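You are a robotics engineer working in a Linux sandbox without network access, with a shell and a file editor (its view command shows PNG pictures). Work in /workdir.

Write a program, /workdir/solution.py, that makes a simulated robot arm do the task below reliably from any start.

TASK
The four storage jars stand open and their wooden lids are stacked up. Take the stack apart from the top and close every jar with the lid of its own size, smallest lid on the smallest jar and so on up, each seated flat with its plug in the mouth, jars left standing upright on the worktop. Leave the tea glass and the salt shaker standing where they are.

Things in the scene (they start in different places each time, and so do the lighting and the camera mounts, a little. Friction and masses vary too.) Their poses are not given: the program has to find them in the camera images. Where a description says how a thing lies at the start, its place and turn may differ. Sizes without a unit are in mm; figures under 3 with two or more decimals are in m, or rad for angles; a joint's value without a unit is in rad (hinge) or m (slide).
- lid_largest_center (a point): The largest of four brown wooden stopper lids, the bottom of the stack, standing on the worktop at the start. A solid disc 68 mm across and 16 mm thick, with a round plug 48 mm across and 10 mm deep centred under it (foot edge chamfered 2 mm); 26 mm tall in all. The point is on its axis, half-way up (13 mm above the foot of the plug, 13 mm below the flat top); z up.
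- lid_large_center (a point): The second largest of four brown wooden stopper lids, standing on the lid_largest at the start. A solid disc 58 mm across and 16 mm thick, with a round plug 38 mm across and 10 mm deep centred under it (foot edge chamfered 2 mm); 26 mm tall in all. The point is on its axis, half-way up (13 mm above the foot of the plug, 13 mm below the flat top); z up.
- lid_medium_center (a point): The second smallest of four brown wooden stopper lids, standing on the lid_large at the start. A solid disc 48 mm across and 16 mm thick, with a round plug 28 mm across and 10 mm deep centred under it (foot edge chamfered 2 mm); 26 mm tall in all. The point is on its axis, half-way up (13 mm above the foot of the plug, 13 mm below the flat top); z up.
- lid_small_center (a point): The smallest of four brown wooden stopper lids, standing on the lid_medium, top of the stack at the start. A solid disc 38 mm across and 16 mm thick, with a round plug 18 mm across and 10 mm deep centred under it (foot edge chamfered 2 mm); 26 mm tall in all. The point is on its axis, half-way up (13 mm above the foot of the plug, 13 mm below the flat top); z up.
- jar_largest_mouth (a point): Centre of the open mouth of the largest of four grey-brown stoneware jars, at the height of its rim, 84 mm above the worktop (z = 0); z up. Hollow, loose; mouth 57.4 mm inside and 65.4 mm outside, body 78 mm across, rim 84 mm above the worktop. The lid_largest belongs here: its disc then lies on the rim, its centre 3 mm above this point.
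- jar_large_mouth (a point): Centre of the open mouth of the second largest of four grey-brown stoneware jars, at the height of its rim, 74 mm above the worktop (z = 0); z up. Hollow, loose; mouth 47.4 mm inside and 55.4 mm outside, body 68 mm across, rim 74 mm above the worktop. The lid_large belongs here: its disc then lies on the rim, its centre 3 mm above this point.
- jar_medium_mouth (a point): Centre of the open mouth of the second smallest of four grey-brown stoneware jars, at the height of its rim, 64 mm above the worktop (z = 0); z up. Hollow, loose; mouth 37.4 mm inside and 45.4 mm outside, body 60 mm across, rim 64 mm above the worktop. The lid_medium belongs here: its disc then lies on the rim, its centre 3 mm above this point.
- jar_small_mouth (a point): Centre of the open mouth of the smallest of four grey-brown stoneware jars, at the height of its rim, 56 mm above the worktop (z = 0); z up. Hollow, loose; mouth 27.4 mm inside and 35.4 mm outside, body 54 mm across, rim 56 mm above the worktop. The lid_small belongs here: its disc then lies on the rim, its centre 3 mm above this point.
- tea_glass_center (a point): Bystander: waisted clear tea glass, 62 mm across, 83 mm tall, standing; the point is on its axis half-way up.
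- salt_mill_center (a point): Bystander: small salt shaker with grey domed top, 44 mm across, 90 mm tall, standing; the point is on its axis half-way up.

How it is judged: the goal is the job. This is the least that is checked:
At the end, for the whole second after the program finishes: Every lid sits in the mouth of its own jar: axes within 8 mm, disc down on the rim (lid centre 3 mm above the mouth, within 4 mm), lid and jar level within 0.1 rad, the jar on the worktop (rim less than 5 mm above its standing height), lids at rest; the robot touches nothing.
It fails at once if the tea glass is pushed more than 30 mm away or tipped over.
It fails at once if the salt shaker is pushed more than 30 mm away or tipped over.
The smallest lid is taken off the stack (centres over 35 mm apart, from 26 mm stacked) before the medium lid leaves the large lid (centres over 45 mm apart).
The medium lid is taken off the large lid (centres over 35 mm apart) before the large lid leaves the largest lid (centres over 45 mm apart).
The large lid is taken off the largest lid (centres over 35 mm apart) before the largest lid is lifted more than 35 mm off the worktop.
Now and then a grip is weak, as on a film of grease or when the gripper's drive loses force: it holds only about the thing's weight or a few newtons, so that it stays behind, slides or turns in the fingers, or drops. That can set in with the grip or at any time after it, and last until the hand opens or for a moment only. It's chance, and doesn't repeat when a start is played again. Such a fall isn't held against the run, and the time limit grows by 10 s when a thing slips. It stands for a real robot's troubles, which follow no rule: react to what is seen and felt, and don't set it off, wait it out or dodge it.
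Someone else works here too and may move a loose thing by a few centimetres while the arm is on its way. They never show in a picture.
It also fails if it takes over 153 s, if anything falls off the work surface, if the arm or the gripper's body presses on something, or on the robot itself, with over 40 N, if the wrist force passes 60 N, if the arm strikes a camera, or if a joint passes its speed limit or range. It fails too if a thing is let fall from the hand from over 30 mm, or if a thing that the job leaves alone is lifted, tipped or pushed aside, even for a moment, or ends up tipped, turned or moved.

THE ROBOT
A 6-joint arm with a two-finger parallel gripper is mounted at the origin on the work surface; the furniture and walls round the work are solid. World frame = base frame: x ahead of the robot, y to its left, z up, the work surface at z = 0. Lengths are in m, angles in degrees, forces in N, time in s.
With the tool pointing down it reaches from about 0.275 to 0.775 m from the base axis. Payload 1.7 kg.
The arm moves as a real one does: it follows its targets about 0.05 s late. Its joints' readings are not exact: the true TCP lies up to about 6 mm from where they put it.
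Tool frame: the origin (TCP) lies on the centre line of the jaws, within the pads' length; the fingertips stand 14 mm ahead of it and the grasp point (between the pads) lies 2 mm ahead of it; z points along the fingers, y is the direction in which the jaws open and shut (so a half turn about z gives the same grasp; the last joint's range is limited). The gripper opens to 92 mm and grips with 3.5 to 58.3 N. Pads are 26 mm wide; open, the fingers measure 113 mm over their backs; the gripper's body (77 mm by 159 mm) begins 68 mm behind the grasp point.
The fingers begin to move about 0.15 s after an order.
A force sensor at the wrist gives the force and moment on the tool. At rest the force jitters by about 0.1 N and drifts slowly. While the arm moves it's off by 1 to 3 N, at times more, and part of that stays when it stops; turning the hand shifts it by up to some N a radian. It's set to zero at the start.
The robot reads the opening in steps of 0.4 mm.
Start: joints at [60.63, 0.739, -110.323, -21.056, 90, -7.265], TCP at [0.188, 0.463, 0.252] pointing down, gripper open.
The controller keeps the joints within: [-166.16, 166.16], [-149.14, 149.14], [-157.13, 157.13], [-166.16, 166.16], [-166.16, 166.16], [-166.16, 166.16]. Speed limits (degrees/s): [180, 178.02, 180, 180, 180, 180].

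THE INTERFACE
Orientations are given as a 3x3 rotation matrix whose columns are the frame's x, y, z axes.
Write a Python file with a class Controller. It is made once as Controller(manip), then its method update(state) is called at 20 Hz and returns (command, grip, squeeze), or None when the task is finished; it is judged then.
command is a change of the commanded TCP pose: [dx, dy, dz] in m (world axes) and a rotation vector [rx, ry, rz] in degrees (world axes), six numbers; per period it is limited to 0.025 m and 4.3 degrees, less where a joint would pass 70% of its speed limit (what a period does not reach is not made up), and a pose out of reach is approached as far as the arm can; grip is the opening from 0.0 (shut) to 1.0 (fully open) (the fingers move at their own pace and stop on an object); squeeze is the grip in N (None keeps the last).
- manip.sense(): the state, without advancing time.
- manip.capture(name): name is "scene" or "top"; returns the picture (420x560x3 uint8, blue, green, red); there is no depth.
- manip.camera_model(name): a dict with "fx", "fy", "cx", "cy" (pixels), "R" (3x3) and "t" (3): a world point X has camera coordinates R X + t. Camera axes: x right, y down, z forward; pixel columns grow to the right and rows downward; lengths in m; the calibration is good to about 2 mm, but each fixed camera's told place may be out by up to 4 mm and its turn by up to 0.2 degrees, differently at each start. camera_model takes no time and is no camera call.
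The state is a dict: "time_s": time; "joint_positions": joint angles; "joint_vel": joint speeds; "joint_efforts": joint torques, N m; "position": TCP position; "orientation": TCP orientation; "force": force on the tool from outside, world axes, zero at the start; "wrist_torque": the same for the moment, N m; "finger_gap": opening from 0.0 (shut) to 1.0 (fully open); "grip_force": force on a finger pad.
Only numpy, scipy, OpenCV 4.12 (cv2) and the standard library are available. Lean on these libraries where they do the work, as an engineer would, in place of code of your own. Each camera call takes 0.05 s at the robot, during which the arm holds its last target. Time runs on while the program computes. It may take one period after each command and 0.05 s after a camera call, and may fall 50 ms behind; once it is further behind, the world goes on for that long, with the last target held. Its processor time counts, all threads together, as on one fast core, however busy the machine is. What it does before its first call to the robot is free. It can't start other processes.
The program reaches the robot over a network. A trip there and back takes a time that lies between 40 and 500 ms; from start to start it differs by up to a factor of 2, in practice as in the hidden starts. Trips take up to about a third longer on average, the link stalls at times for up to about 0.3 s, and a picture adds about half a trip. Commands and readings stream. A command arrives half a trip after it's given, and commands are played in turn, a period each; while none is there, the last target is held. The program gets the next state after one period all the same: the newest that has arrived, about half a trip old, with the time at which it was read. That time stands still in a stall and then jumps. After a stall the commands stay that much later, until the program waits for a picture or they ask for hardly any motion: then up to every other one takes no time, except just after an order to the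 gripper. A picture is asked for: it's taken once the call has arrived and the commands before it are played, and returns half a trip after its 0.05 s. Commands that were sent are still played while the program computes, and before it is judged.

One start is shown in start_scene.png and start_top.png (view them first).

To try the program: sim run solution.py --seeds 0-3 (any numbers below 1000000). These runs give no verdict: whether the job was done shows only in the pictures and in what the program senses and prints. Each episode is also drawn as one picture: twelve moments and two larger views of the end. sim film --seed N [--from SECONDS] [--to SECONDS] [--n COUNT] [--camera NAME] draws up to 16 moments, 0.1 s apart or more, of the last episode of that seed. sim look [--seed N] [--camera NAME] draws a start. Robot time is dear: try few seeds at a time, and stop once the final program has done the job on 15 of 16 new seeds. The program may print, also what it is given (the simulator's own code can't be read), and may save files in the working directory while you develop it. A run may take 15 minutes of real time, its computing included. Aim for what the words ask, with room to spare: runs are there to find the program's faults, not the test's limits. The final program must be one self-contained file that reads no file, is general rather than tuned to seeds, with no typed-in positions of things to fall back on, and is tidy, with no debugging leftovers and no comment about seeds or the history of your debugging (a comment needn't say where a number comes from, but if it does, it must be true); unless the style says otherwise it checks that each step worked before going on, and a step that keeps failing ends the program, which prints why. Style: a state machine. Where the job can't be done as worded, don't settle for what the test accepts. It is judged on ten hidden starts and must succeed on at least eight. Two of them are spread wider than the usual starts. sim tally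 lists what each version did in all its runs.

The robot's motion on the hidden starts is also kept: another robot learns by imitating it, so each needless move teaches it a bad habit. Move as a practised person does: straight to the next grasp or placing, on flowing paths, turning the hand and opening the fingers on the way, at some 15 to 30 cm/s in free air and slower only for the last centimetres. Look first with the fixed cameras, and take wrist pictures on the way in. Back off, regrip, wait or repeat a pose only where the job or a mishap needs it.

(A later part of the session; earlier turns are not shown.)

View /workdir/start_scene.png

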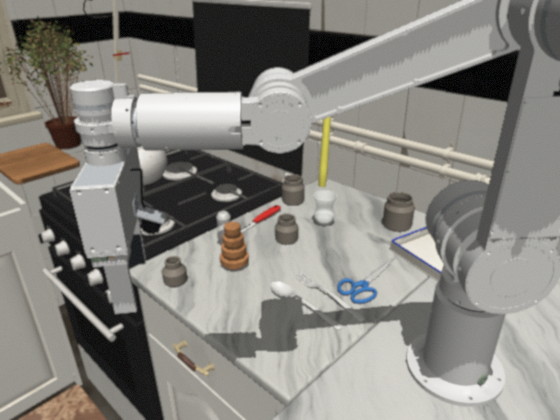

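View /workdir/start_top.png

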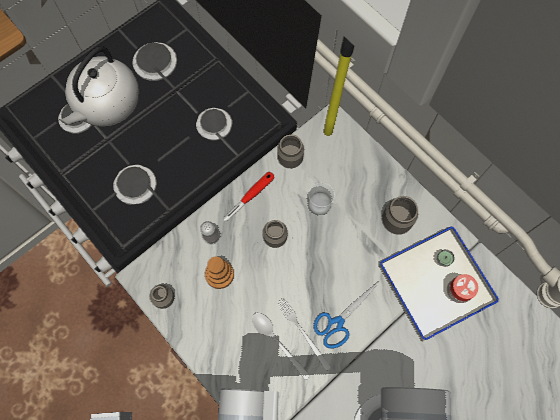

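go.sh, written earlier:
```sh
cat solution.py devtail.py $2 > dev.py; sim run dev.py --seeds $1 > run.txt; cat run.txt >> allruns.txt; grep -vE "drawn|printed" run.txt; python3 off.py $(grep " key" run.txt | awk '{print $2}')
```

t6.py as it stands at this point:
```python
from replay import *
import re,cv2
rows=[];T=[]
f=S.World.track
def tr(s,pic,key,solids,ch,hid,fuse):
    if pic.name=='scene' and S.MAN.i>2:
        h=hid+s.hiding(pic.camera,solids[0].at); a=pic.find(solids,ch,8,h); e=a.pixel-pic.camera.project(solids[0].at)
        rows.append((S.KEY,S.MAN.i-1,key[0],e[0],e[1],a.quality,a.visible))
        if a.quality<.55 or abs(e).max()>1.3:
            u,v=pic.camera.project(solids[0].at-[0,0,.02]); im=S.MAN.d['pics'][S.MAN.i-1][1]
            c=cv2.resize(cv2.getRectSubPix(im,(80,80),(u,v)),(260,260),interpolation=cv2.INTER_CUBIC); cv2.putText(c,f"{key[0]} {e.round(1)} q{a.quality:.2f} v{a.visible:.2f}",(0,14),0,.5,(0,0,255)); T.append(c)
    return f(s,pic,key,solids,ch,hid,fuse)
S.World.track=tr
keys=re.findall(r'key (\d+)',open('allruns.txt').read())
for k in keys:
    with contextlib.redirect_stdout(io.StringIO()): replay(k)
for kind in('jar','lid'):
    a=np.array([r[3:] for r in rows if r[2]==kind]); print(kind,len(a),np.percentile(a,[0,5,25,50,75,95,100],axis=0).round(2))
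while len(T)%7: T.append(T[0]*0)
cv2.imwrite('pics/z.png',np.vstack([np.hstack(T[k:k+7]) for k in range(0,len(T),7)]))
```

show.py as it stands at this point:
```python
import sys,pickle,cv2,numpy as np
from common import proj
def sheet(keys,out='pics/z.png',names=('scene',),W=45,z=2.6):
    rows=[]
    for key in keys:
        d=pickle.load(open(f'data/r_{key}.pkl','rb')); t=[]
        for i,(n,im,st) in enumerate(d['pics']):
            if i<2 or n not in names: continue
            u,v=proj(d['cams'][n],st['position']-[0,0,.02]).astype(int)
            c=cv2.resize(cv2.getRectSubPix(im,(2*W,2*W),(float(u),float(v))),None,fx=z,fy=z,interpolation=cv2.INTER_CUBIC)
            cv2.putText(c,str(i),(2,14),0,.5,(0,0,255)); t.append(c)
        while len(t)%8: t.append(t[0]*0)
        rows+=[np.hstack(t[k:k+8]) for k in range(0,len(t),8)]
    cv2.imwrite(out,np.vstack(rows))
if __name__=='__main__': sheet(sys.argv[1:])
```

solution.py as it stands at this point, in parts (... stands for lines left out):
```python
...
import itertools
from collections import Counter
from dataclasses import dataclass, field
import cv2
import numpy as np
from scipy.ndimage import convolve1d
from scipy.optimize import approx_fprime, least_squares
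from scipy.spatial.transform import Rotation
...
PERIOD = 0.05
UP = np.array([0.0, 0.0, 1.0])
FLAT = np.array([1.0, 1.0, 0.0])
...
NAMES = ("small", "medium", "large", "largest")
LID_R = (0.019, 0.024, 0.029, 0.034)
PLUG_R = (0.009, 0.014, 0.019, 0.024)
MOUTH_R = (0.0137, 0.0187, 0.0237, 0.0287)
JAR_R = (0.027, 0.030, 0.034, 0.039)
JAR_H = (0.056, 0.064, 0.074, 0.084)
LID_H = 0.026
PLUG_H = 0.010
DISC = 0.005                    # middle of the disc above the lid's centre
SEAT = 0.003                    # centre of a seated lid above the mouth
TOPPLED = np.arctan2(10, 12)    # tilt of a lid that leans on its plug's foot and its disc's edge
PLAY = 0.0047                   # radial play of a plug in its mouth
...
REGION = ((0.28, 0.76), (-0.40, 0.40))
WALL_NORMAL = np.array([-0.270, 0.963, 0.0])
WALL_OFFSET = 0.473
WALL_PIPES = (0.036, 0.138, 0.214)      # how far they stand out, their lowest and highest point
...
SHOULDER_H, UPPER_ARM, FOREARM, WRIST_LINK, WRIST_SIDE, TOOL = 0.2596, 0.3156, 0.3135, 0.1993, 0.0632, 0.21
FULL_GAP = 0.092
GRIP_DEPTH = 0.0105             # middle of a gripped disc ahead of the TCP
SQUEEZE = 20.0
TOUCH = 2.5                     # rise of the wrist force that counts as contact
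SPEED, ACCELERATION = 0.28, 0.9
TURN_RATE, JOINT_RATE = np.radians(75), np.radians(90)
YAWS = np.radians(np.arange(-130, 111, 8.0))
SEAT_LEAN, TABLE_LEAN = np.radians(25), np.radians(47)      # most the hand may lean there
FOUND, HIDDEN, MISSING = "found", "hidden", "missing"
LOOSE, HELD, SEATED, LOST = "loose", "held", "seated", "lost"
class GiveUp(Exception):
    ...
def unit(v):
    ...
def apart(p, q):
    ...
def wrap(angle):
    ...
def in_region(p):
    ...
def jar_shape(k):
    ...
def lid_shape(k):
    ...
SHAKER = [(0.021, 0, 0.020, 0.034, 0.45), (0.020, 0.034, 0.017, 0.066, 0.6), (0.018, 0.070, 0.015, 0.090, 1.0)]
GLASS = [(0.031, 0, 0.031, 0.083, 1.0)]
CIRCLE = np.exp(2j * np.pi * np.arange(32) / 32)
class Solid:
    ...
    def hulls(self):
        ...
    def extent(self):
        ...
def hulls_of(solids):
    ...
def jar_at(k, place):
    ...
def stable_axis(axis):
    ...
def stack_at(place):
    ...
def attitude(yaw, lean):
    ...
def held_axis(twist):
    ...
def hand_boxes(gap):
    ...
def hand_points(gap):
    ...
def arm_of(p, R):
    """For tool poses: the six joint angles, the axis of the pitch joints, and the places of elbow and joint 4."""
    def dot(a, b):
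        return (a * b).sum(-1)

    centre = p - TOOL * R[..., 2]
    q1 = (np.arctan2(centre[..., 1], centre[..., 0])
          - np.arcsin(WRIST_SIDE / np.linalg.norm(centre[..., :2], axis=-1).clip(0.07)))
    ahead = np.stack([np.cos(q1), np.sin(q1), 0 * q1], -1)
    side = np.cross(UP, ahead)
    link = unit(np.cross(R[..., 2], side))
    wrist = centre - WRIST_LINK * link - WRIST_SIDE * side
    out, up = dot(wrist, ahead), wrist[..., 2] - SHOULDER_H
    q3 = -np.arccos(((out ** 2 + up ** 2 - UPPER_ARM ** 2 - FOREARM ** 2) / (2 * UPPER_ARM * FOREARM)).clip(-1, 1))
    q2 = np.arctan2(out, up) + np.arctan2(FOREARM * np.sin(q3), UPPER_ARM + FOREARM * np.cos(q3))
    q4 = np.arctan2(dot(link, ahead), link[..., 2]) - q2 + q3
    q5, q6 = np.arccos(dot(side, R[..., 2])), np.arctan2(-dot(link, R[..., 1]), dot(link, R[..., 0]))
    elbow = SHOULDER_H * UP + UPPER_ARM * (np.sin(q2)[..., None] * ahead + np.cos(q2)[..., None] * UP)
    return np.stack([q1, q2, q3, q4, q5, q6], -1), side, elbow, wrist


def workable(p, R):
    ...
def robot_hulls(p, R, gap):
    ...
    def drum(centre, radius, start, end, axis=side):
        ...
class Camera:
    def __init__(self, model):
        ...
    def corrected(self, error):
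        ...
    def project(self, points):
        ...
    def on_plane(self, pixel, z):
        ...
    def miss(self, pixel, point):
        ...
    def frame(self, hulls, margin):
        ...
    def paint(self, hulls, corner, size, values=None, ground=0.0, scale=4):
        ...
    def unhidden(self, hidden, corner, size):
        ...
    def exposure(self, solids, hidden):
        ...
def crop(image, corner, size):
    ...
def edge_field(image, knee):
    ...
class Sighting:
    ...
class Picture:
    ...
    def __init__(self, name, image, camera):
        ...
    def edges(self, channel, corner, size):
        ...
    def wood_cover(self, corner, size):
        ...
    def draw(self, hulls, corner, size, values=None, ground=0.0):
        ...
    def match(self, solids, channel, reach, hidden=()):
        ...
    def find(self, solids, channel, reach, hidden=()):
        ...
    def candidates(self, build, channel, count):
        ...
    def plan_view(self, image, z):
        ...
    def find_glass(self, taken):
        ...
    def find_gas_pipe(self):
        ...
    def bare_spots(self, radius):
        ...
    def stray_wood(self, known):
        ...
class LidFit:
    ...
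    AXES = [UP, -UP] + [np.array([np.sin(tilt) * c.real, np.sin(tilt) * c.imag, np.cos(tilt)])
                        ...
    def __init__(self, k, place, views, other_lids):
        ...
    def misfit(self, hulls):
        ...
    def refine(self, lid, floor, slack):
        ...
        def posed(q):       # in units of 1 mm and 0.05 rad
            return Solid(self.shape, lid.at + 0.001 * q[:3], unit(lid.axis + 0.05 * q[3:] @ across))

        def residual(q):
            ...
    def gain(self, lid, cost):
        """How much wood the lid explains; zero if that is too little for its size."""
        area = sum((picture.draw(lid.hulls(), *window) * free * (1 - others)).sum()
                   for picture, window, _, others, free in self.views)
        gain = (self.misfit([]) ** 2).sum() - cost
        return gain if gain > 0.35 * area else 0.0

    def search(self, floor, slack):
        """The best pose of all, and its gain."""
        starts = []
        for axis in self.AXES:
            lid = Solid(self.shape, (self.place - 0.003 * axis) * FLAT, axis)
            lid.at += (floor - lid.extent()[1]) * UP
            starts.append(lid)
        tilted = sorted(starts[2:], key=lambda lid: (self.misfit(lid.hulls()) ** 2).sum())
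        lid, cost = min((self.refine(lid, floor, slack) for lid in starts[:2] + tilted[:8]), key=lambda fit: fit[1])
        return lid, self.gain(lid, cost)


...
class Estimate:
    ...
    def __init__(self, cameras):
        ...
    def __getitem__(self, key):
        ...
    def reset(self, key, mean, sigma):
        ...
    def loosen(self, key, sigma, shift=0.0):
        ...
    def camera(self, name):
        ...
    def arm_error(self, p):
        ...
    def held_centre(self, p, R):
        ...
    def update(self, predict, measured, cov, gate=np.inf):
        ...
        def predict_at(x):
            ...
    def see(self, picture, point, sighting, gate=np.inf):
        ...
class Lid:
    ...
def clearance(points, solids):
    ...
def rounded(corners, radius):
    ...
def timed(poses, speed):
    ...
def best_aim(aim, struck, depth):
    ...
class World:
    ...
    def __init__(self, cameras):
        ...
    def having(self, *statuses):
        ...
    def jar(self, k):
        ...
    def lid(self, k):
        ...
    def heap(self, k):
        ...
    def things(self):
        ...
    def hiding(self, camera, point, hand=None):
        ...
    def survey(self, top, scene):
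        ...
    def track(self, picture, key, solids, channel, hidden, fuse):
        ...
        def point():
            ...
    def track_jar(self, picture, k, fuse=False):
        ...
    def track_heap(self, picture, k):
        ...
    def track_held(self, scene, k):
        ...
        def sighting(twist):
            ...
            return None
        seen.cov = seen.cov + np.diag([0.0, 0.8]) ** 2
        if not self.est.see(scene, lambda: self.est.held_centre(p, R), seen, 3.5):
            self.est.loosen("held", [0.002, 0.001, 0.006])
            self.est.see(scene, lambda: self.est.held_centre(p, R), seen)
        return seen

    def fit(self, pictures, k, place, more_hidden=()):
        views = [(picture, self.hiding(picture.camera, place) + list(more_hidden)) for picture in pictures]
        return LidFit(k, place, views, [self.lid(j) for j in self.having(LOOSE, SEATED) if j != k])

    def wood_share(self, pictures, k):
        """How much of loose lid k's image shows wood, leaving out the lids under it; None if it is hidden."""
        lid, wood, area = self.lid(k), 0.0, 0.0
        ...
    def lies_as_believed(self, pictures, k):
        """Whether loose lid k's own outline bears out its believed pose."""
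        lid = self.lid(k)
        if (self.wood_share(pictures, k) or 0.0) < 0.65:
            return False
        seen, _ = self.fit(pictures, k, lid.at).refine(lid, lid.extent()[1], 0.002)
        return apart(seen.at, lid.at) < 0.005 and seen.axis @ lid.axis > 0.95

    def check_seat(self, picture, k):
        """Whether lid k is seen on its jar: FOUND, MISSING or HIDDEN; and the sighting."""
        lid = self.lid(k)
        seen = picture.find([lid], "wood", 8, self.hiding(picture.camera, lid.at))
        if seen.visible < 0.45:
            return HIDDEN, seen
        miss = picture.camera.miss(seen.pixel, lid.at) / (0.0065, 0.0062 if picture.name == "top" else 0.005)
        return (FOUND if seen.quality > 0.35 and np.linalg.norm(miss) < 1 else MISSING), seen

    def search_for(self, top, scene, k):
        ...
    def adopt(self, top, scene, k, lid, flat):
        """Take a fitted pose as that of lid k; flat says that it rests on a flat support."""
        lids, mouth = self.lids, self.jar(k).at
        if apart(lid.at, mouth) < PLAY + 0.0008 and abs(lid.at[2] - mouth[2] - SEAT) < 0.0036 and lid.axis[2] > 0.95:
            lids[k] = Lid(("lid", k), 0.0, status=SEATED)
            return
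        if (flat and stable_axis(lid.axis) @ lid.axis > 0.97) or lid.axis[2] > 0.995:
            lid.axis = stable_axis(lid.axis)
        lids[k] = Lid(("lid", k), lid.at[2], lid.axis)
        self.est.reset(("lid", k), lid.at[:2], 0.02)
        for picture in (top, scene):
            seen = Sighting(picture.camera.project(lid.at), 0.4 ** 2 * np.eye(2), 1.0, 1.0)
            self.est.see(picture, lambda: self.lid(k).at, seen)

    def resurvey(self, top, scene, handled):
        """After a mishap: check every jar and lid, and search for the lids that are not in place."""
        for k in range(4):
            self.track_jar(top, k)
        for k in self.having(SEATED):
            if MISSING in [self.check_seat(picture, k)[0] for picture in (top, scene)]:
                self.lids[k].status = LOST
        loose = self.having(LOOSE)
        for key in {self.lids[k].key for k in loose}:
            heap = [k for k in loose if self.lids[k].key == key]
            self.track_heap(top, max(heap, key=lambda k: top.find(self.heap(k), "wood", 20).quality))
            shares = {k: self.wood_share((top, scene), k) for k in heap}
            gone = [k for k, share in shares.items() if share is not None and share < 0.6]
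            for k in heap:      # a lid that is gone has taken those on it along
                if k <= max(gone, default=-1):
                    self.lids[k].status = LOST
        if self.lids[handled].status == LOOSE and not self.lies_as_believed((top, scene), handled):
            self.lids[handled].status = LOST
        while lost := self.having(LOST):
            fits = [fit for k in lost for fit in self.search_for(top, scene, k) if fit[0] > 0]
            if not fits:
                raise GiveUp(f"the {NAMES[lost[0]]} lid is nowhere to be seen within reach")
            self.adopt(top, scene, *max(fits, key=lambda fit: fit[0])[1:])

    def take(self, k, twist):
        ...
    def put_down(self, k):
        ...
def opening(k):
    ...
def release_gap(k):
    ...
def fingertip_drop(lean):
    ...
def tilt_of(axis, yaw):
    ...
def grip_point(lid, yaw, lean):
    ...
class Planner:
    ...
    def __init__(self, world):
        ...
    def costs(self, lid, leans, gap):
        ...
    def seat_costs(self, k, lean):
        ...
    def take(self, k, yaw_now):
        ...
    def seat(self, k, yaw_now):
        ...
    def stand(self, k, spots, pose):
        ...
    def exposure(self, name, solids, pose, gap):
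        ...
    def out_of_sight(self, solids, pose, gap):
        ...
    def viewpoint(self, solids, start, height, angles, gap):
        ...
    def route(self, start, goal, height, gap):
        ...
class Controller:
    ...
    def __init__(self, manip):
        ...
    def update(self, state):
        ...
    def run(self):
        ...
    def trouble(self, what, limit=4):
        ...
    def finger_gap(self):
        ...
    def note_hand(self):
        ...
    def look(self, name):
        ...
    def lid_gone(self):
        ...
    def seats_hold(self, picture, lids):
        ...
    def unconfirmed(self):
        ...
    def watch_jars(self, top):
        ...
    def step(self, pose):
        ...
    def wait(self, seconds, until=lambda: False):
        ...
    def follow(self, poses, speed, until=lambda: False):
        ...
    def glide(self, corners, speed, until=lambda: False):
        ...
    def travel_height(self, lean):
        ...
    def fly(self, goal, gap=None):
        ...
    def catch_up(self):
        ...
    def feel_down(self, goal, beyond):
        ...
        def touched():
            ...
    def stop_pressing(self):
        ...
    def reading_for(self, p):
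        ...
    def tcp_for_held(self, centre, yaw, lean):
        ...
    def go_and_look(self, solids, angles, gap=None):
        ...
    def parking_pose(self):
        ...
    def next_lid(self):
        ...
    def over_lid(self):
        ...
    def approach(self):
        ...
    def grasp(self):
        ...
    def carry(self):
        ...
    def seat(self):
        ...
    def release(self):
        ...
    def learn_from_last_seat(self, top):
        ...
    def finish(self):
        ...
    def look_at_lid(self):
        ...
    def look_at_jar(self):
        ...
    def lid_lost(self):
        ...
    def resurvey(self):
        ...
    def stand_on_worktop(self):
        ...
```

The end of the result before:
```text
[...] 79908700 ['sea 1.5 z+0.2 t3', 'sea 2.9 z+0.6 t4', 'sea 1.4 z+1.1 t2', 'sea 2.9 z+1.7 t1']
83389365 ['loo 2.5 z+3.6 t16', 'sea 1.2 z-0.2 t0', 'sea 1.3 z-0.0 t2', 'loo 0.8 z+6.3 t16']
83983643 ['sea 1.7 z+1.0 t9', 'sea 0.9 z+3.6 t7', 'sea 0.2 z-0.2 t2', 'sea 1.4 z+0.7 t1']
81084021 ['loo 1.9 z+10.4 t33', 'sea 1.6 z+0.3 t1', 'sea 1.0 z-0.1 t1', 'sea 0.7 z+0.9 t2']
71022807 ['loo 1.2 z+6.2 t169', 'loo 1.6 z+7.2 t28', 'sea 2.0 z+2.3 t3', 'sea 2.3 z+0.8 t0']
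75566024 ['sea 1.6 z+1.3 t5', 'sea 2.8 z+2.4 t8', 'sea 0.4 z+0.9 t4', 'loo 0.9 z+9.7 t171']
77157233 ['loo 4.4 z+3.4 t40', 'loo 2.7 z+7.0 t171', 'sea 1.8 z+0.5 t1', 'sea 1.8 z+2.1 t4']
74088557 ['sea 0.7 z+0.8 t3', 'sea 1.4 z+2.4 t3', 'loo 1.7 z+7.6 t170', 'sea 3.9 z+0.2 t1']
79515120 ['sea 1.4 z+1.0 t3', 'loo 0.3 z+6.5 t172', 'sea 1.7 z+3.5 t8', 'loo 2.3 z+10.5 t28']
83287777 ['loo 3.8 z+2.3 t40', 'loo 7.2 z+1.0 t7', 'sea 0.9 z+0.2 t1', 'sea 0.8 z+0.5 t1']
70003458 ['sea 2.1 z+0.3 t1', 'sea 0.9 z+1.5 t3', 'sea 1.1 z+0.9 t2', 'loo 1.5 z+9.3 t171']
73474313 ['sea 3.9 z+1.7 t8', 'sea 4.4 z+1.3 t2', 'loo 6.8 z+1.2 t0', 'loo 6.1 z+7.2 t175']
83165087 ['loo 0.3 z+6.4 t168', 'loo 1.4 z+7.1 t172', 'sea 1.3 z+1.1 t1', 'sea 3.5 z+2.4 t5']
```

```bash
cd /workdir; python3 - <<'E'
exec(open('ed.py').read())
rep("np.arccos(dot(side, R[..., 2]))","np.arccos(-dot(side, R[..., 2]))")
save()
E
cat > t7.py <<'E'
import pickle,numpy as np,re,io,contextlib
from solution import *
H=lambda st:(st['position'],st['orientation'],st['finger_gap']*FULL_GAP)
rows=[]
for key in list(dict.fromkeys(re.findall(r'key (\d+)',open('allruns.txt').read())))+['77206125']:
  d=pickle.load(open(f'data/r_{key}.pkl','rb')); w=World({n:Camera(c) for n,c in d['cams'].items()})
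  def pic(i):
    n,im,st=d['pics'][i]; w.hand=H(st); return Picture(n,im,w.est.camera(n))
  w.survey(pic(0),pic(1)); o=[]
  for k in range(4):
    if 'jars' in d: w.est.loosen(('jar',k),0,d['jars'][k][:2]-w.est['jar',k] if apart(d['jars'][k],w.est['jar',k])>.008 else 0)
  for l in w.lids: l.status=SEATED
  for i in ((-2,-4) if 'jars' in d else (-1,)):
   s=pic(i)
   if s.name!='scene': s=pic(i+1)
   if s.name!='scene': continue
   for k in range(4):
    lid=w.lid(k); h=w.hiding(s.camera,lid.at); a=s.find([lid],'wood',5,h)
    if a.visible<.45: o.append('hid'); continue
    t=PLUG_H/(2*LID_R[k]-.006); v=unit((lid.at-s.camera.origin)*FLAT)
    q=[s.find([Solid(lid.shape,lid.at,unit(UP+t*dd))],'wood',5,h).quality for dd in (v,-v,np.cross(UP,v),-np.cross(UP,v))]
    win=s.camera.frame(lid.hulls(),4)
    o.append(f"{a.quality:.2f}{max(q)-a.quality:+.2f}({np.argmax(q)}) a{s.wood_cover(*win).sum()/s.draw(lid.hulls(),*win).sum():.2f}")
  print(key,o)
E
python3 t7.py
```

```text
70120114 ['0.65+0.06(0) a0.95', '0.92-0.01(2) a0.92', '0.80+0.03(3) a1.00', '0.86-0.04(3) a0.93', '0.66+0.05(0) a0.95', '0.92-0.01(2) a0.91', '0.80+0.03(3) a1.00', '0.84-0.03(3) a0.91']
81146406 ['0.96+0.02(0) a0.88', '1.06-0.01(3) a0.89', '1.00-0.02(2) a0.90', '0.93+0.01(2) a0.95', '0.97+0.02(0) a0.89', '1.06-0.01(3) a0.89', '1.02-0.02(2) a0.92', '0.90-0.00(2) a0.92']
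81149465 ['0.98+0.00(3) a0.96', 'hid', '0.79-0.02(3) a1.04', '1.00-0.03(3) a0.95', '0.98+0.00(3) a0.96', '0.78-0.02(3) a1.07', '0.80-0.02(3) a1.04', '0.99-0.01(2) a0.54']
84599844 ['1.11-0.00(2) a0.91', '1.07-0.03(2) a0.92', '0.96-0.04(2) a0.96', '0.74+0.00(3) a1.04', '1.05-0.00(2) a0.88', 'hid', '0.93-0.03(2) a0.98', '0.73-0.00(3) a1.01']
79420154 ['1.08-0.04(2) a0.98', '1.21-0.05(2) a0.93', 'hid', '1.09-0.05(2) a0.95', '1.08-0.04(0) a0.98', '1.20-0.05(2) a0.93', '0.79-0.01(2) a1.04', '1.08-0.03(2) a0.93']
80941404 ['0.89-0.03(2) a0.90', 'hid', '1.11-0.04(3) a0.92', '0.81+0.01(0) a0.78', '0.90-0.03(2) a0.91', '0.66+0.00(2) a1.03', '1.11-0.04(3) a0.92', '0.80-0.02(0) a0.83']
79908700 ['1.04+0.00(0) a0.92', '1.06-0.03(2) a0.96', '1.01-0.03(3) a0.98', '0.99-0.04(2) a1.00', '1.04+0.00(0) a0.92', '1.06-0.03(2) a0.96', '1.03-0.02(3) a1.00', '0.99-0.04(2) a0.99']
83389365 ['1.02-0.01(1) a0.83', '0.97-0.05(2) a0.86', '1.09-0.04(2) a0.87', '0.72-0.01(1) a0.98', '1.03-0.01(1) a0.85', '0.98-0.05(3) a0.87', '1.09-0.04(2) a0.88', '0.71-0.04(2) a0.95']
83983643 ['1.15-0.00(2) a0.95', '0.78-0.02(1) a0.99', '1.14-0.04(2) a0.92', '0.96-0.03(2) a0.94', '1.15-0.00(2) a0.96', '0.78-0.05(2) a1.09', '1.15-0.04(2) a0.92', '0.96-0.03(2) a0.93']
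81084021 ['hid', '1.14-0.03(3) a0.94', '0.95+0.01(2) a0.94', '0.96-0.04(3) a0.98', '0.65-0.01(3) a1.11', '1.14-0.03(3) a0.94', '0.94+0.01(2) a0.93', '0.97-0.04(3) a0.96']
71022807 ['1.06-0.02(2) a0.90', 'hid', '1.06-0.02(2) a0.99', '1.07-0.05(2) a0.94', '1.07-0.02(2) a0.91', '0.86-0.01(0) a0.98', '1.07-0.02(2) a1.00', '1.06-0.05(2) a0.94']
75566024 ['1.03+0.01(0) a0.87', '0.88+0.01(3) a1.00', '0.88+0.04(2) a0.91', '0.83-0.01(3) a1.00', '1.04+0.01(0) a0.87', '0.89+0.00(3) a1.00', '0.89+0.04(2) a0.92', '0.83-0.01(3) a0.95']
77157233 ['hid', '1.09-0.01(0) a0.92', '1.09-0.05(2) a0.94', '0.83-0.04(2) a1.06', '0.80+0.01(1) a1.11', '1.03+0.01(2) a0.93', 'hid', '0.87-0.02(2) a1.05']
74088557 ['1.09-0.03(2) a0.91', '0.68-0.02(2) a1.09', '1.11-0.01(2) a0.98', '1.07-0.05(2) a0.95', '1.10-0.03(2) a0.92', '0.71-0.03(2) a1.09', '1.05-0.02(2) a0.99', '1.07-0.05(2) a0.94']
79515120 ['1.01-0.02(3) a0.99', '1.13-0.02(3) a0.92', '0.85+0.00(2) a1.08', 'hid', '0.98+0.02(2) a0.99', '1.14-0.02(3) a0.92', '0.82-0.00(2) a1.06', '0.71-0.02(2) a1.04']
83287777 ['0.88+0.03(3) a0.93', '1.06-0.02(0) a0.84', '0.91+0.02(2) a0.92', '0.97-0.03(2) a0.89', '0.89+0.04(3) a0.95', '1.06-0.02(0) a0.85', '0.91+0.02(2) a0.92', '0.95-0.03(2) a0.89']
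70003458 ['0.99-0.03(3) a0.96', '0.97-0.02(0) a0.92', '1.04-0.03(3) a0.93', '0.78-0.03(3) a0.88', '0.98-0.02(3) a0.99', '0.99-0.02(0) a0.93', '1.05-0.03(3) a0.93', '0.88-0.03(3) a0.99']
73474313 ['0.70+0.02(0) a0.97', '0.98-0.03(2) a0.96', '0.95-0.03(2) a0.99', '1.04-0.03(2) a0.95', '0.56+0.09(3) a0.56', '0.99-0.02(2) a0.96', '0.96-0.02(2) a0.98', '1.04-0.03(2) a0.94']
83165087 ['1.05-0.01(2) a0.91', '1.20-0.03(2) a0.93', '1.08-0.04(3) a0.95', '0.75-0.00(3) a1.07', '1.04-0.02(2) a0.92', '1.17-0.03(2) a0.93', 'hid', '0.78+0.00(3) a1.08']
77206125 ['1.20-0.04(3) a0.89', '1.20-0.04(2) a0.91', '0.98-0.00(2) a0.96', '0.95+0.10(0) a0.81']
```

```bash
cd /workdir; python3 - <<'E'
exec(open('ed.py').read())
between("    def check_seat","    def adopt",'''    def check_seat(self, picture, k, tolerance=0.0063):
        """Whether lid k is seen flat on its jar: FOUND, MISSING or HIDDEN; and the sighting."""
        lid, camera = self.lid(k), picture.camera
        hidden = self.hiding(camera, lid.at)
        seen = picture.find([lid], "wood", 8, hidden)
        if seen.visible < 0.45:
            return HIDDEN, seen
        miss = camera.miss(seen.pixel, lid.at) / (tolerance, tolerance if picture.name == "top" else 0.005)
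        if seen.quality < 0.35 or np.linalg.norm(miss) > 1:
            return MISSING, seen
        if picture.name == "scene":     # with its plug on the near rim a lid looks well placed, but thin
            axis = unit(UP + PLUG_H / (2 * MOUTH_R[k] + 0.004) * unit((lid.at - camera.origin) * FLAT))
            if picture.find([Solid(lid.shape, lid.at, axis)], "wood", 8, hidden).quality > max(seen.quality + 0.08, 0.8):
                return MISSING, seen
        return FOUND, seen

    def lies_in_jar(self, top, scene, k):
        """Whether a lost lid has come to lie properly in its own jar."""
        self.lids[k].status = SEATED
        verdict, seen = self.check_seat(top, k, PLAY)
        seated = verdict == FOUND and seen.quality > 0.7 and self.check_seat(scene, k)[0] != MISSING
        self.lids[k].status = LOST
        return seated

    def search_for(self, top, scene, k):
        """Try lid k on the worktop, the other lids and the open jars; yields (gain, k, lid, on a flat support)."""
        flat = [(self.lid(j).at + LID_H * UP, self.lid(j).extent()[2]) for j in self.having(LOOSE) if j > k][:1]
        flat += [(self.lid(j).at + LID_H * UP, self.lid(j).extent()[2]) for j in self.having(SEATED)
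                 if self.overlaid(scene, j)]
        for pixel in top.stray_wood(hulls_of(self.lid(j) for j in self.having(LOOSE, SEATED))):
            place = top.camera.on_plane(pixel, 0.018)
            if in_region(place):
                flat.append((place, 0.0))
            for j in set(range(4)) - set(self.having(SEATED)):
                place = top.camera.on_plane(pixel, JAR_H[j] + 0.010)
                if apart(place, self.jar(j).at) < JAR_R[j]:     # only the disc shows above the rim
                    fit = self.fit((top, scene), k, place)
                    disc, cost = fit.refine(Solid(lid_shape(k)[1:], place - DISC * UP), JAR_H[j], 0.002)
                    yield fit.gain(disc, cost), k, disc, False
        for place, floor in flat:
            lid, gain = self.fit((top, scene), k, place).search(floor)
            yield gain, k, lid, True

    def overlaid(self, scene, k):
        """Whether there is wood just above lid k, as if another lid lay on it."""
        above = Solid(lid_shape(0), self.lid(k).at + LID_H * UP)
        window = scene.camera.frame(above.hulls(), 2)
        own = scene.camera.paint(above.hulls(), *window) * scene.camera.unhidden(self.lid(k).hulls(), *window)
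        return (own * scene.wood_cover(*window)).sum() > 0.3 * own.sum()

''')
between("        lids, mouth =","        if (flat and stable","")
rep("        lids[k] = Lid((\"lid\", k), lid.at[2], lid.axis)","        self.lids[k] = Lid((\"lid\", k), lid.at[2], lid.axis)")
rep('''        while lost := self''','''        for k in self.having(LOST):
            if self.lies_in_jar(top, scene, k):
                self.lids[k] = Lid(("lid", k), 0.0, status=SEATED)
        while lost := self''')
rep('''    def fit(self, pictures, k, place, more_hidden=()):
        views = [(picture, self.hiding(picture.camera, place) + list(more_hidden)) for picture in pictures]''','''    def fit(self, pictures, k, place):
        views = [(picture, self.hiding(picture.camera, place)) for picture in pictures]''')
rep("return Solid(self.shape, lid.at + 0.001","return Solid(lid.shape, lid.at + 0.001")
rep('''    def search(self, floor, slack):
        """The best pose of all, and its gain."""''','''    def search(self, floor):
        """The best pose of all on a flat support, and its gain."""''')
rep("self.refine(lid, floor, slack) for lid in starts","self.refine(lid, floor, 0.0008) for lid in starts")
save()
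E
cat > bias.py <<'E'

_Log = Controller
class Controller(_Log):
    """first go at each of the lids misaimed; one of them is let go on the rim"""
    done = ()
    def feel_down(s, goal, beyond):
        h = int(s.w.pics[0][1].astype(np.int64).sum()) // 7
        if s.k not in s.done:
            s.done += (s.k,)
            a = (h + s.k) % 4 * np.pi / 2 - 0.55
            e = 0.0078 * np.array([np.cos(a), np.sin(a), 0]); print('      BIAS', s.k, (e * 1000).round(1))
            if s.k == h // 4 % 4:
                print('      LET GO'); yield from s.glide([goal + e + 0.012 * UP], 0.03); s.note_hand(); return 0.0
            s.est.loosen(('jar', s.k), 0.0, e[:2] * 0); s.est.loosen('held', 0.0, -s.R.T @ e)
            goal = goal + e
        return (yield from super().feel_down(goal, beyond))
E
bash go.sh 26-29 bias.py | grep -v "take . \[.*  0\.   0\.\]"
```

```text
seed 26: ran (38.64 s, 0.48 s of it while the program computed)
  peaks (forces smoothed over 0.04 s; joint_speed as a share of its limit): {'wrist_N': 16.67, 'joint_speed': 0.28}
          BIAS 0 [-6.6  4.1  0. ]
          LET GO
          BIAS 1 [-4.1 -6.6  0. ]
          touch 1 t=12.8 0.3
          BIAS 2 [ 6.6 -4.1  0. ]
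          touch 2 t=19.1 8.6
    19.3 s, large lid: its plug met the rim
          track scene ('jar', 2) missing
          look_at_jar 19.3
          touch 2 t=22.1 8.0
    22.3 s, large lid: its plug met the rim
          touch 2 t=23.8 3.1
          BIAS 3 [4.1 6.6 0. ]
          touch 3 t=29.5 8.4
    29.7 s, largest lid: its plug met the rim
          track scene ('jar', 3) missing
          look_at_jar 29.7
          touch 3 t=32.9 2.1
    All four jars are closed.
    end at 33.9
    key 77823777 slow [0.82]
seed 27: ran (36.57 s, 0.48 s of it while the program computed)
  peaks (forces smoothed over 0.04 s; joint_speed as a share of its limit): {'wrist_N': 17.12, 'joint_speed': 0.4}; upsets: ['jar_largest was moved 32 mm at 5.5 s']
          BIAS 0 [4.1 6.6 0. ]
          touch 0 t=7.3 9.5
    7.5 s, small lid: its plug met the rim
          touch 0 t=9.2 2.5
          BIAS 1 [-6.6  4.1  0. ]
          touch 1 t=15.1 9.0
    15.2 s, medium lid: its plug met the rim
          touch 1 t=17.1 -0.6
          BIAS 2 [-4.1 -6.6  0. ]
          touch 2 t=23.0 8.4
    23.3 s, large lid: its plug met the rim
          touch 2 t=25.0 1.7
          track top ('jar', 2) missing
          BIAS 3 [ 6.6 -4.1  0. ]
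          LET GO
    All four jars are closed.
    end at 32.5
    key 74109821 slow [0.77, 0.1]
seed 28: ran (35.93 s, 0.48 s of it while the program computed)
  peaks (forces smoothed over 0.04 s; joint_speed as a share of its limit): {'wrist_N': 16.38, 'joint_speed': 0.27}
          BIAS 0 [4.1 6.6 0. ]
          touch 0 t=7.4 8.6
    7.6 s, small lid: its plug met the rim
          touch 0 t=9.4 -0.6
          BIAS 1 [-6.6  4.1  0. ]
          touch 1 t=15.2 8.6
    15.4 s, medium lid: its plug met the rim
          touch 1 t=17.1 -0.0
          BIAS 2 [-4.1 -6.6  0. ]
          LET GO
          BIAS 3 [ 6.6 -4.1  0. ]
          touch 3 t=28.2 7.7
    28.4 s, largest lid: its plug met the rim
          touch 3 t=30.1 0.8
          track top ('jar', 3) missing
    All four jars are closed.
    end at 31.1
    key 80671649 slow [0.87]
seed 29: ran (52.93 s, 0.61 s of it while the program computed)
  peaks (forces smoothed over 0.04 s; joint_speed as a share of its limit): {'wrist_N': 18.36, 'joint_speed': 0.39}
          BIAS 0 [ 6.6 -4.1  0. ]
          touch 0 t=6.7 8.4
    6.8 s, small lid: its plug met the rim
          touch 0 t=8.6 0.1
          BIAS 1 [4.1 6.6 0. ]
          touch 1 t=14.3 8.9
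    14.5 s, medium lid: its plug met the rim
          touch 1 t=16.1 4.0
          BIAS 2 [-6.6  4.1  0. ]
          LET GO
          BIAS 3 [-4.1 -6.6  0. ]
          touch 3 t=29.0 8.6
    29.1 s, largest lid: its plug met the rim
          touch 3 t=30.5 11.2
    30.7 s, largest lid: its plug met the rim
          look_at_jar 30.7
          touch 3 t=33.2 13.4
    33.4 s, largest lid: its plug met the rim
          touch 3 t=34.7 11.7
    34.9 s, largest lid: its plug met the rim
          look_at_jar 34.9
          touch 3 t=37.8 14.1
    38.0 s, largest lid: its plug met the rim
          touch 3 t=39.6 7.3
    39.8 s, largest lid: its plug met the rim
          look_at_jar 39.8
          touch 3 t=43.0 13.2
    43.2 s, largest lid: its plug met the rim
          touch 3 t=44.5 11.9
    44.7 s, largest lid: its plug met the rim
          look_at_jar 44.7
          touch 3 t=47.8 15.9
    48.0 s, largest lid: its plug met the rim
    Stopped: largest lid: its plug met the rim, again and again.
    end at 47.8
    key 80179068 slow [0.73, 0.1, 0.1]
4 run
77823777 depth,left: (-2.0,-0.2)q1.2 (-0.2,-5.2)q1.1 (-1.2,-0.2)q1.1 (+4.0,+3.4)q1.1
74109821 depth,left: (+4.2,+2.6)q1.1 (-1.1,-1.4)q1.1 (+1.4,-0.6)q1.1 (+0.5,-0.8)q1.1
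80671649 depth,left: (-3.2,+2.4)q1.1 (-1.1,+0.3)q1.2 (-0.4,-3.1)q1.1 (-0.2,-0.9)q1.1
80179068 depth,left: (+1.0,+1.5)q1.2 (+0.3,+2.7)q1.1 (-4.3,-0.9)q1.1 (-2.1,+11.6)q0.0
```

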